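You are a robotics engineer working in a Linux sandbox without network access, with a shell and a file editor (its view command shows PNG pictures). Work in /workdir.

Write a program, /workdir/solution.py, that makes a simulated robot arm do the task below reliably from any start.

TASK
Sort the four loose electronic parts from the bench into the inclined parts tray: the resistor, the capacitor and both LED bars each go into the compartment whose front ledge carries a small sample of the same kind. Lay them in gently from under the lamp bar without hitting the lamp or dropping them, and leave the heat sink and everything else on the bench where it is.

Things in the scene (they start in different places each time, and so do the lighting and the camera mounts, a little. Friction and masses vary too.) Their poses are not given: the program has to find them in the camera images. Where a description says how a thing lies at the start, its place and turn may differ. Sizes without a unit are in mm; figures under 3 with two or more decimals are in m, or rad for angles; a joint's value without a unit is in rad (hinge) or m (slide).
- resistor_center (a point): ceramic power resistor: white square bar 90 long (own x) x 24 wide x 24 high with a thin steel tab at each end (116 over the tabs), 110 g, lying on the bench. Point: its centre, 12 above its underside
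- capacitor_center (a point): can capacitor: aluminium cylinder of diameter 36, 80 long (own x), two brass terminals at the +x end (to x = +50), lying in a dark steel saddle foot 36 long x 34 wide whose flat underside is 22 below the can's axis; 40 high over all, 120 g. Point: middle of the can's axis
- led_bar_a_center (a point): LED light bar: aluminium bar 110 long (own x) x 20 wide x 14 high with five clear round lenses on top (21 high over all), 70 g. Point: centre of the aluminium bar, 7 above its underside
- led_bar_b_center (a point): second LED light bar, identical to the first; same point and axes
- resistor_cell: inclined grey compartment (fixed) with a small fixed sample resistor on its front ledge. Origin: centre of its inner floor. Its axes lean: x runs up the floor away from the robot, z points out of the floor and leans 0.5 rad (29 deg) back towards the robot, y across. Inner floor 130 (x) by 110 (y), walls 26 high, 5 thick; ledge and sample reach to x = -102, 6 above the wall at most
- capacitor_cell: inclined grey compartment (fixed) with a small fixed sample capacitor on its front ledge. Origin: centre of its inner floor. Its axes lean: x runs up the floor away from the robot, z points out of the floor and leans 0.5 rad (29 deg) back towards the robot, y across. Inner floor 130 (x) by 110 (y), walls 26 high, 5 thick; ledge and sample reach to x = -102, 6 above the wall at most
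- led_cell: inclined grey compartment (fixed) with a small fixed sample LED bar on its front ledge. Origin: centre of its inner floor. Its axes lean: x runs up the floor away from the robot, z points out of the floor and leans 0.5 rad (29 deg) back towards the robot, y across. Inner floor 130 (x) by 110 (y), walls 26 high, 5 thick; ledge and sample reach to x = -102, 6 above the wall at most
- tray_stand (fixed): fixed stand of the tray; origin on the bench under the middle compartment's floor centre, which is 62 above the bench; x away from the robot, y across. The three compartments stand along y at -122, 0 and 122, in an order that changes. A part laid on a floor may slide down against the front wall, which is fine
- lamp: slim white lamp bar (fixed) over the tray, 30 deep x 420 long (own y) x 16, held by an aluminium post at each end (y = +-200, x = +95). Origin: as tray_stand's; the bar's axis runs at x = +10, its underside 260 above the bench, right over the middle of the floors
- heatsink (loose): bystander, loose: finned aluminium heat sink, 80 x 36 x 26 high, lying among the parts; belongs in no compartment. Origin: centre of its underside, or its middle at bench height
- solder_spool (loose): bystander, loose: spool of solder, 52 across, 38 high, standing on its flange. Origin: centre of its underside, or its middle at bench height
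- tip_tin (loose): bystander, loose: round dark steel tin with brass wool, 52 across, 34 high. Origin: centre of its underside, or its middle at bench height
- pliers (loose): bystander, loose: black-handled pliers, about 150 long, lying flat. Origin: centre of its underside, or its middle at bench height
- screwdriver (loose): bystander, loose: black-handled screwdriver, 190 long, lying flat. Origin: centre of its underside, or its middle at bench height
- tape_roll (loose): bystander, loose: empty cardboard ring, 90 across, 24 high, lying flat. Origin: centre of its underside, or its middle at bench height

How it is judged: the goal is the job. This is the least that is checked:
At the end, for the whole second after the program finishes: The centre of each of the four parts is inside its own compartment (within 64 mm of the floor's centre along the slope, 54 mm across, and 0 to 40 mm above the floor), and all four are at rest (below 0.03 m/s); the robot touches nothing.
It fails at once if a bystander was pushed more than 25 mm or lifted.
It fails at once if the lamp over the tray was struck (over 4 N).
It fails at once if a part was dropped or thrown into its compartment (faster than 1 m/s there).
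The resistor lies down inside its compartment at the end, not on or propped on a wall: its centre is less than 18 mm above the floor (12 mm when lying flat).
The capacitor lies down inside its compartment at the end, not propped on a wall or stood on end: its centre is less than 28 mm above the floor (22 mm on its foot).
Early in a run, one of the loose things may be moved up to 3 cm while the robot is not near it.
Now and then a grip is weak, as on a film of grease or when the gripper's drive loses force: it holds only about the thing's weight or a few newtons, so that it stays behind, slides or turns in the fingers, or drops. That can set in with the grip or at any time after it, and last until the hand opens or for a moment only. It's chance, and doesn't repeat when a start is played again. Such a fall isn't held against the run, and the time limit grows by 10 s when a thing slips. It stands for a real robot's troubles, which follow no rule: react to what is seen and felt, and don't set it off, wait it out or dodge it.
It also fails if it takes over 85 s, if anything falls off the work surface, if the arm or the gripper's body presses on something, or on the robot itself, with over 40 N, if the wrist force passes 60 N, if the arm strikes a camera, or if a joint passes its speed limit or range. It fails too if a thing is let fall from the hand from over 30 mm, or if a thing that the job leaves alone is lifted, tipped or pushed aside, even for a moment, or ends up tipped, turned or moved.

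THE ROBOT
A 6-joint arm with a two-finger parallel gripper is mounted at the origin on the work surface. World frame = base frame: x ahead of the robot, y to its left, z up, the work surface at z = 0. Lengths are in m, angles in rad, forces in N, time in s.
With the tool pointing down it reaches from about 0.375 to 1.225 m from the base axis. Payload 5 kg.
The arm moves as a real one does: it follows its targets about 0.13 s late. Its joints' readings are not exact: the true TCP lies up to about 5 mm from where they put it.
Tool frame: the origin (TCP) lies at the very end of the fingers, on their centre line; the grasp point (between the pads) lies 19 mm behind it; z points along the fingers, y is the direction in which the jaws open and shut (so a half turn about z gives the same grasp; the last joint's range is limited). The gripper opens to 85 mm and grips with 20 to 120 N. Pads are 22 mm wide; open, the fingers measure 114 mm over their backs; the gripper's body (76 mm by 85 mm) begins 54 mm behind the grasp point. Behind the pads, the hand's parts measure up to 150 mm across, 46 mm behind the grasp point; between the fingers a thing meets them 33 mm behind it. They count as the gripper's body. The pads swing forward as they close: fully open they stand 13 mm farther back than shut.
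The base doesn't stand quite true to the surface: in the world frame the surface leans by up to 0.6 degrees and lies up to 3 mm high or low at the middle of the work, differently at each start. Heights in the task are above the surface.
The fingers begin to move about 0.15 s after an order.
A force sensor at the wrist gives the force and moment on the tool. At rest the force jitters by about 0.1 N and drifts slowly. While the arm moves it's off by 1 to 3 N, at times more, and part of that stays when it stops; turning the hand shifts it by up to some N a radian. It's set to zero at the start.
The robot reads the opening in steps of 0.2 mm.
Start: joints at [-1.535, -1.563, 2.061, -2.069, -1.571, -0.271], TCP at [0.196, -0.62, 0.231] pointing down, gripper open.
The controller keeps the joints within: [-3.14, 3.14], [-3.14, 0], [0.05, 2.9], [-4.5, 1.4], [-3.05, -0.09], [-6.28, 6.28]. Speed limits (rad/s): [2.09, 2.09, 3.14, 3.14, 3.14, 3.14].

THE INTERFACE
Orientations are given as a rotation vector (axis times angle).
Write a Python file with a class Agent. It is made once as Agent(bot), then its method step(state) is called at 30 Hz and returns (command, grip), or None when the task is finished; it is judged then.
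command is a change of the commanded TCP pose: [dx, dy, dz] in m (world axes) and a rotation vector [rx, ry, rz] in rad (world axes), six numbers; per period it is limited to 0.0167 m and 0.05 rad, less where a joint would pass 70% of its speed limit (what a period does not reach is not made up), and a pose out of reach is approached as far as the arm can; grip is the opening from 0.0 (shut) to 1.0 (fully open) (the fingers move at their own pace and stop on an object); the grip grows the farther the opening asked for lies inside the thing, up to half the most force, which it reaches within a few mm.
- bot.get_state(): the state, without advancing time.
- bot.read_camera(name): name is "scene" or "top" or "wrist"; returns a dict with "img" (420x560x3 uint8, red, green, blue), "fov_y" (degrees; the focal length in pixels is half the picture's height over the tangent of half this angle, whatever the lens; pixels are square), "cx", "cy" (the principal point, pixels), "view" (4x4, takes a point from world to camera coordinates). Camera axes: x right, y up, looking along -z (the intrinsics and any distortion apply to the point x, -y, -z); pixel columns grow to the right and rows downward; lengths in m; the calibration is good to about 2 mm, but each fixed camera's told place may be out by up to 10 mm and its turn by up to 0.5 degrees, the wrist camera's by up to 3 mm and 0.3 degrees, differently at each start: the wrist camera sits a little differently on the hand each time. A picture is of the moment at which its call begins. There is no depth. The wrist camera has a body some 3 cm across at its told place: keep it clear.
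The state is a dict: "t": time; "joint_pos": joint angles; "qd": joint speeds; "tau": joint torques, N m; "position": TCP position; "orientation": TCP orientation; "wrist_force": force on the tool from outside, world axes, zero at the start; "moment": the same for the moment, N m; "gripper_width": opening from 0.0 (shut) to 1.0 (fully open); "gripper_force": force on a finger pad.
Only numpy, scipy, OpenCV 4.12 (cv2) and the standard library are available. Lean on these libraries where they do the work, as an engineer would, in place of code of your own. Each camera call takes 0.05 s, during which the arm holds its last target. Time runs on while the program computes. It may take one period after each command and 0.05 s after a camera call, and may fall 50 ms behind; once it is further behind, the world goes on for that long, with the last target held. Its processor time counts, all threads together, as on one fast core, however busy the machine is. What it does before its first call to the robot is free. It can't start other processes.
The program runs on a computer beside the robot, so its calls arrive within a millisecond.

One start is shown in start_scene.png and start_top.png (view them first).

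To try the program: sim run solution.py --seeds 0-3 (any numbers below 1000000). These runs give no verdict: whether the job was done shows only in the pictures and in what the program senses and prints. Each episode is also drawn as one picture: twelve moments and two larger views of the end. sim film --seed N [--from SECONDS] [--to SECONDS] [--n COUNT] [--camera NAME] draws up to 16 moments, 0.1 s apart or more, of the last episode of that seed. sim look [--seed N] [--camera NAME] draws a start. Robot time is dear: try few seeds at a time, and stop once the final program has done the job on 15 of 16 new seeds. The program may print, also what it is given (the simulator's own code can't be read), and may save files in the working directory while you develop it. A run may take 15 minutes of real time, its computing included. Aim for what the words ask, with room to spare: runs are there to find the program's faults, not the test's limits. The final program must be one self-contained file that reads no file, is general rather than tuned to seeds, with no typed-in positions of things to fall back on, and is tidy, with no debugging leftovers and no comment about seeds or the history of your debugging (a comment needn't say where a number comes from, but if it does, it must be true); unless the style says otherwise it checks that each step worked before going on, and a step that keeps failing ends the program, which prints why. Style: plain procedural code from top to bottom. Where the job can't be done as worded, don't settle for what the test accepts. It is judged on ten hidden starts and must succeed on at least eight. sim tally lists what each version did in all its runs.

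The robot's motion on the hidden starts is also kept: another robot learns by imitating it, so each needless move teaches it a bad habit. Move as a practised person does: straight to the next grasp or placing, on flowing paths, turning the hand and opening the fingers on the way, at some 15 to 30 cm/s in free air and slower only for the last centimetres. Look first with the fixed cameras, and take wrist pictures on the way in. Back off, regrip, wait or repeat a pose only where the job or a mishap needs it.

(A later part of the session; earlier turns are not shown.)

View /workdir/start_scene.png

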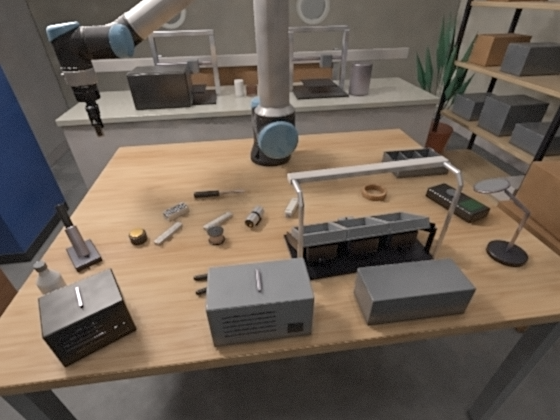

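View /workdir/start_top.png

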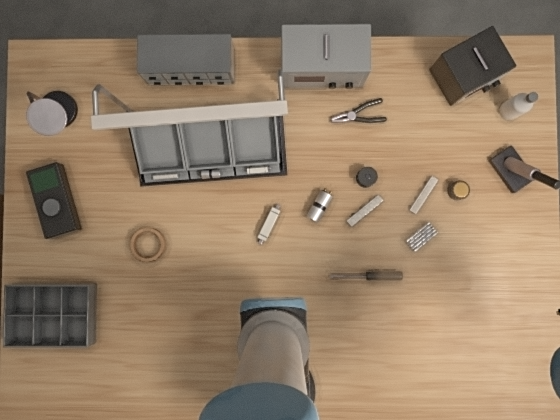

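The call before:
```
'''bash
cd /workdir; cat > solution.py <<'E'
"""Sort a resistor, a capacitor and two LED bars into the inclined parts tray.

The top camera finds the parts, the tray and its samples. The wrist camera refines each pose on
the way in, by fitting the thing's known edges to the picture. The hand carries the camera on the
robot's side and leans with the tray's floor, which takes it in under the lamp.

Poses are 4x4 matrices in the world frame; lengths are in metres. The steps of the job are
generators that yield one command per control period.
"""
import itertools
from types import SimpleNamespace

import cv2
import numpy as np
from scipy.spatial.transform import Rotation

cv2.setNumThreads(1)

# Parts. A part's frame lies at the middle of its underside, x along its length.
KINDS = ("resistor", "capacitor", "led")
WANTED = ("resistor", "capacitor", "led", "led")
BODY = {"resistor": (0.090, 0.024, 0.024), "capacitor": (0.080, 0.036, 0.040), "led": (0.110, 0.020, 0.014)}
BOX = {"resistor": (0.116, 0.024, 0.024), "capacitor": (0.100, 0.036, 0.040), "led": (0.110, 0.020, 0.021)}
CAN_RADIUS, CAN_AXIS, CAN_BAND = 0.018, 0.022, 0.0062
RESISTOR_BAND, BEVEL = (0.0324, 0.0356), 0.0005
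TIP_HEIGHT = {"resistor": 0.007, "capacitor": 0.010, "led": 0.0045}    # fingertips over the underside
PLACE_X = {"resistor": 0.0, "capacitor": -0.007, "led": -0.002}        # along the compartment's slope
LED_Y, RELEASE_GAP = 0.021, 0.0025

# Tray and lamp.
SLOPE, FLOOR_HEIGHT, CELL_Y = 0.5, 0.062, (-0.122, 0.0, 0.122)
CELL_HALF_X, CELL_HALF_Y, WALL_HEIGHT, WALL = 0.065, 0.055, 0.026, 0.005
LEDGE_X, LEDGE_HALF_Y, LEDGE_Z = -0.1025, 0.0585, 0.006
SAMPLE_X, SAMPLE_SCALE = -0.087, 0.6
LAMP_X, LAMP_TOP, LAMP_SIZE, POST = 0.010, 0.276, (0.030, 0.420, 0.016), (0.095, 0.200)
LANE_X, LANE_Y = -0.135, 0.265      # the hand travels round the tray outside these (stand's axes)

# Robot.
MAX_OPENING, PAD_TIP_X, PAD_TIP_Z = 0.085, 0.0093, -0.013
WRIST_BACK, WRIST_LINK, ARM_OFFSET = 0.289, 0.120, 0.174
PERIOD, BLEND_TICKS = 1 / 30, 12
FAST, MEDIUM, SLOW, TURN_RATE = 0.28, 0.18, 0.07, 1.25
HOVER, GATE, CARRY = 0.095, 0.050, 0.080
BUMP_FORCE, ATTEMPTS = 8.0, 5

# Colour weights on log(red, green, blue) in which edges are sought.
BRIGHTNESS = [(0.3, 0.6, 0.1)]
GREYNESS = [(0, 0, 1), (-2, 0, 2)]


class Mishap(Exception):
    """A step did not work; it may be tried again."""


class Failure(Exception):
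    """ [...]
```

View /workdir/m.png

```text
Traceback (most recent call last):
  File "/workdir/dev/t1.py", line 10, in <module>
    S=sample_scores(v,tray,.001);a=assign_cells(S)
  File "/workdir/solution.py", line 427, in sample_scores
    pattern = pattern[:, pattern.shape[1] // 2 + np.arange(-round(0.039 / step), round(0.039 / step) + 1)]
              ~~~~~~~^^^^^^^^^^^^^^^^^^^^^^^^^^^^^^^^^^^^^^^^^^^^^^^^^^^^^^^^^^^^^^^^^^^^^^^^^^^^^^^^^^^^^
IndexError: index 77 is out of bounds for axis 1 with size 77
```

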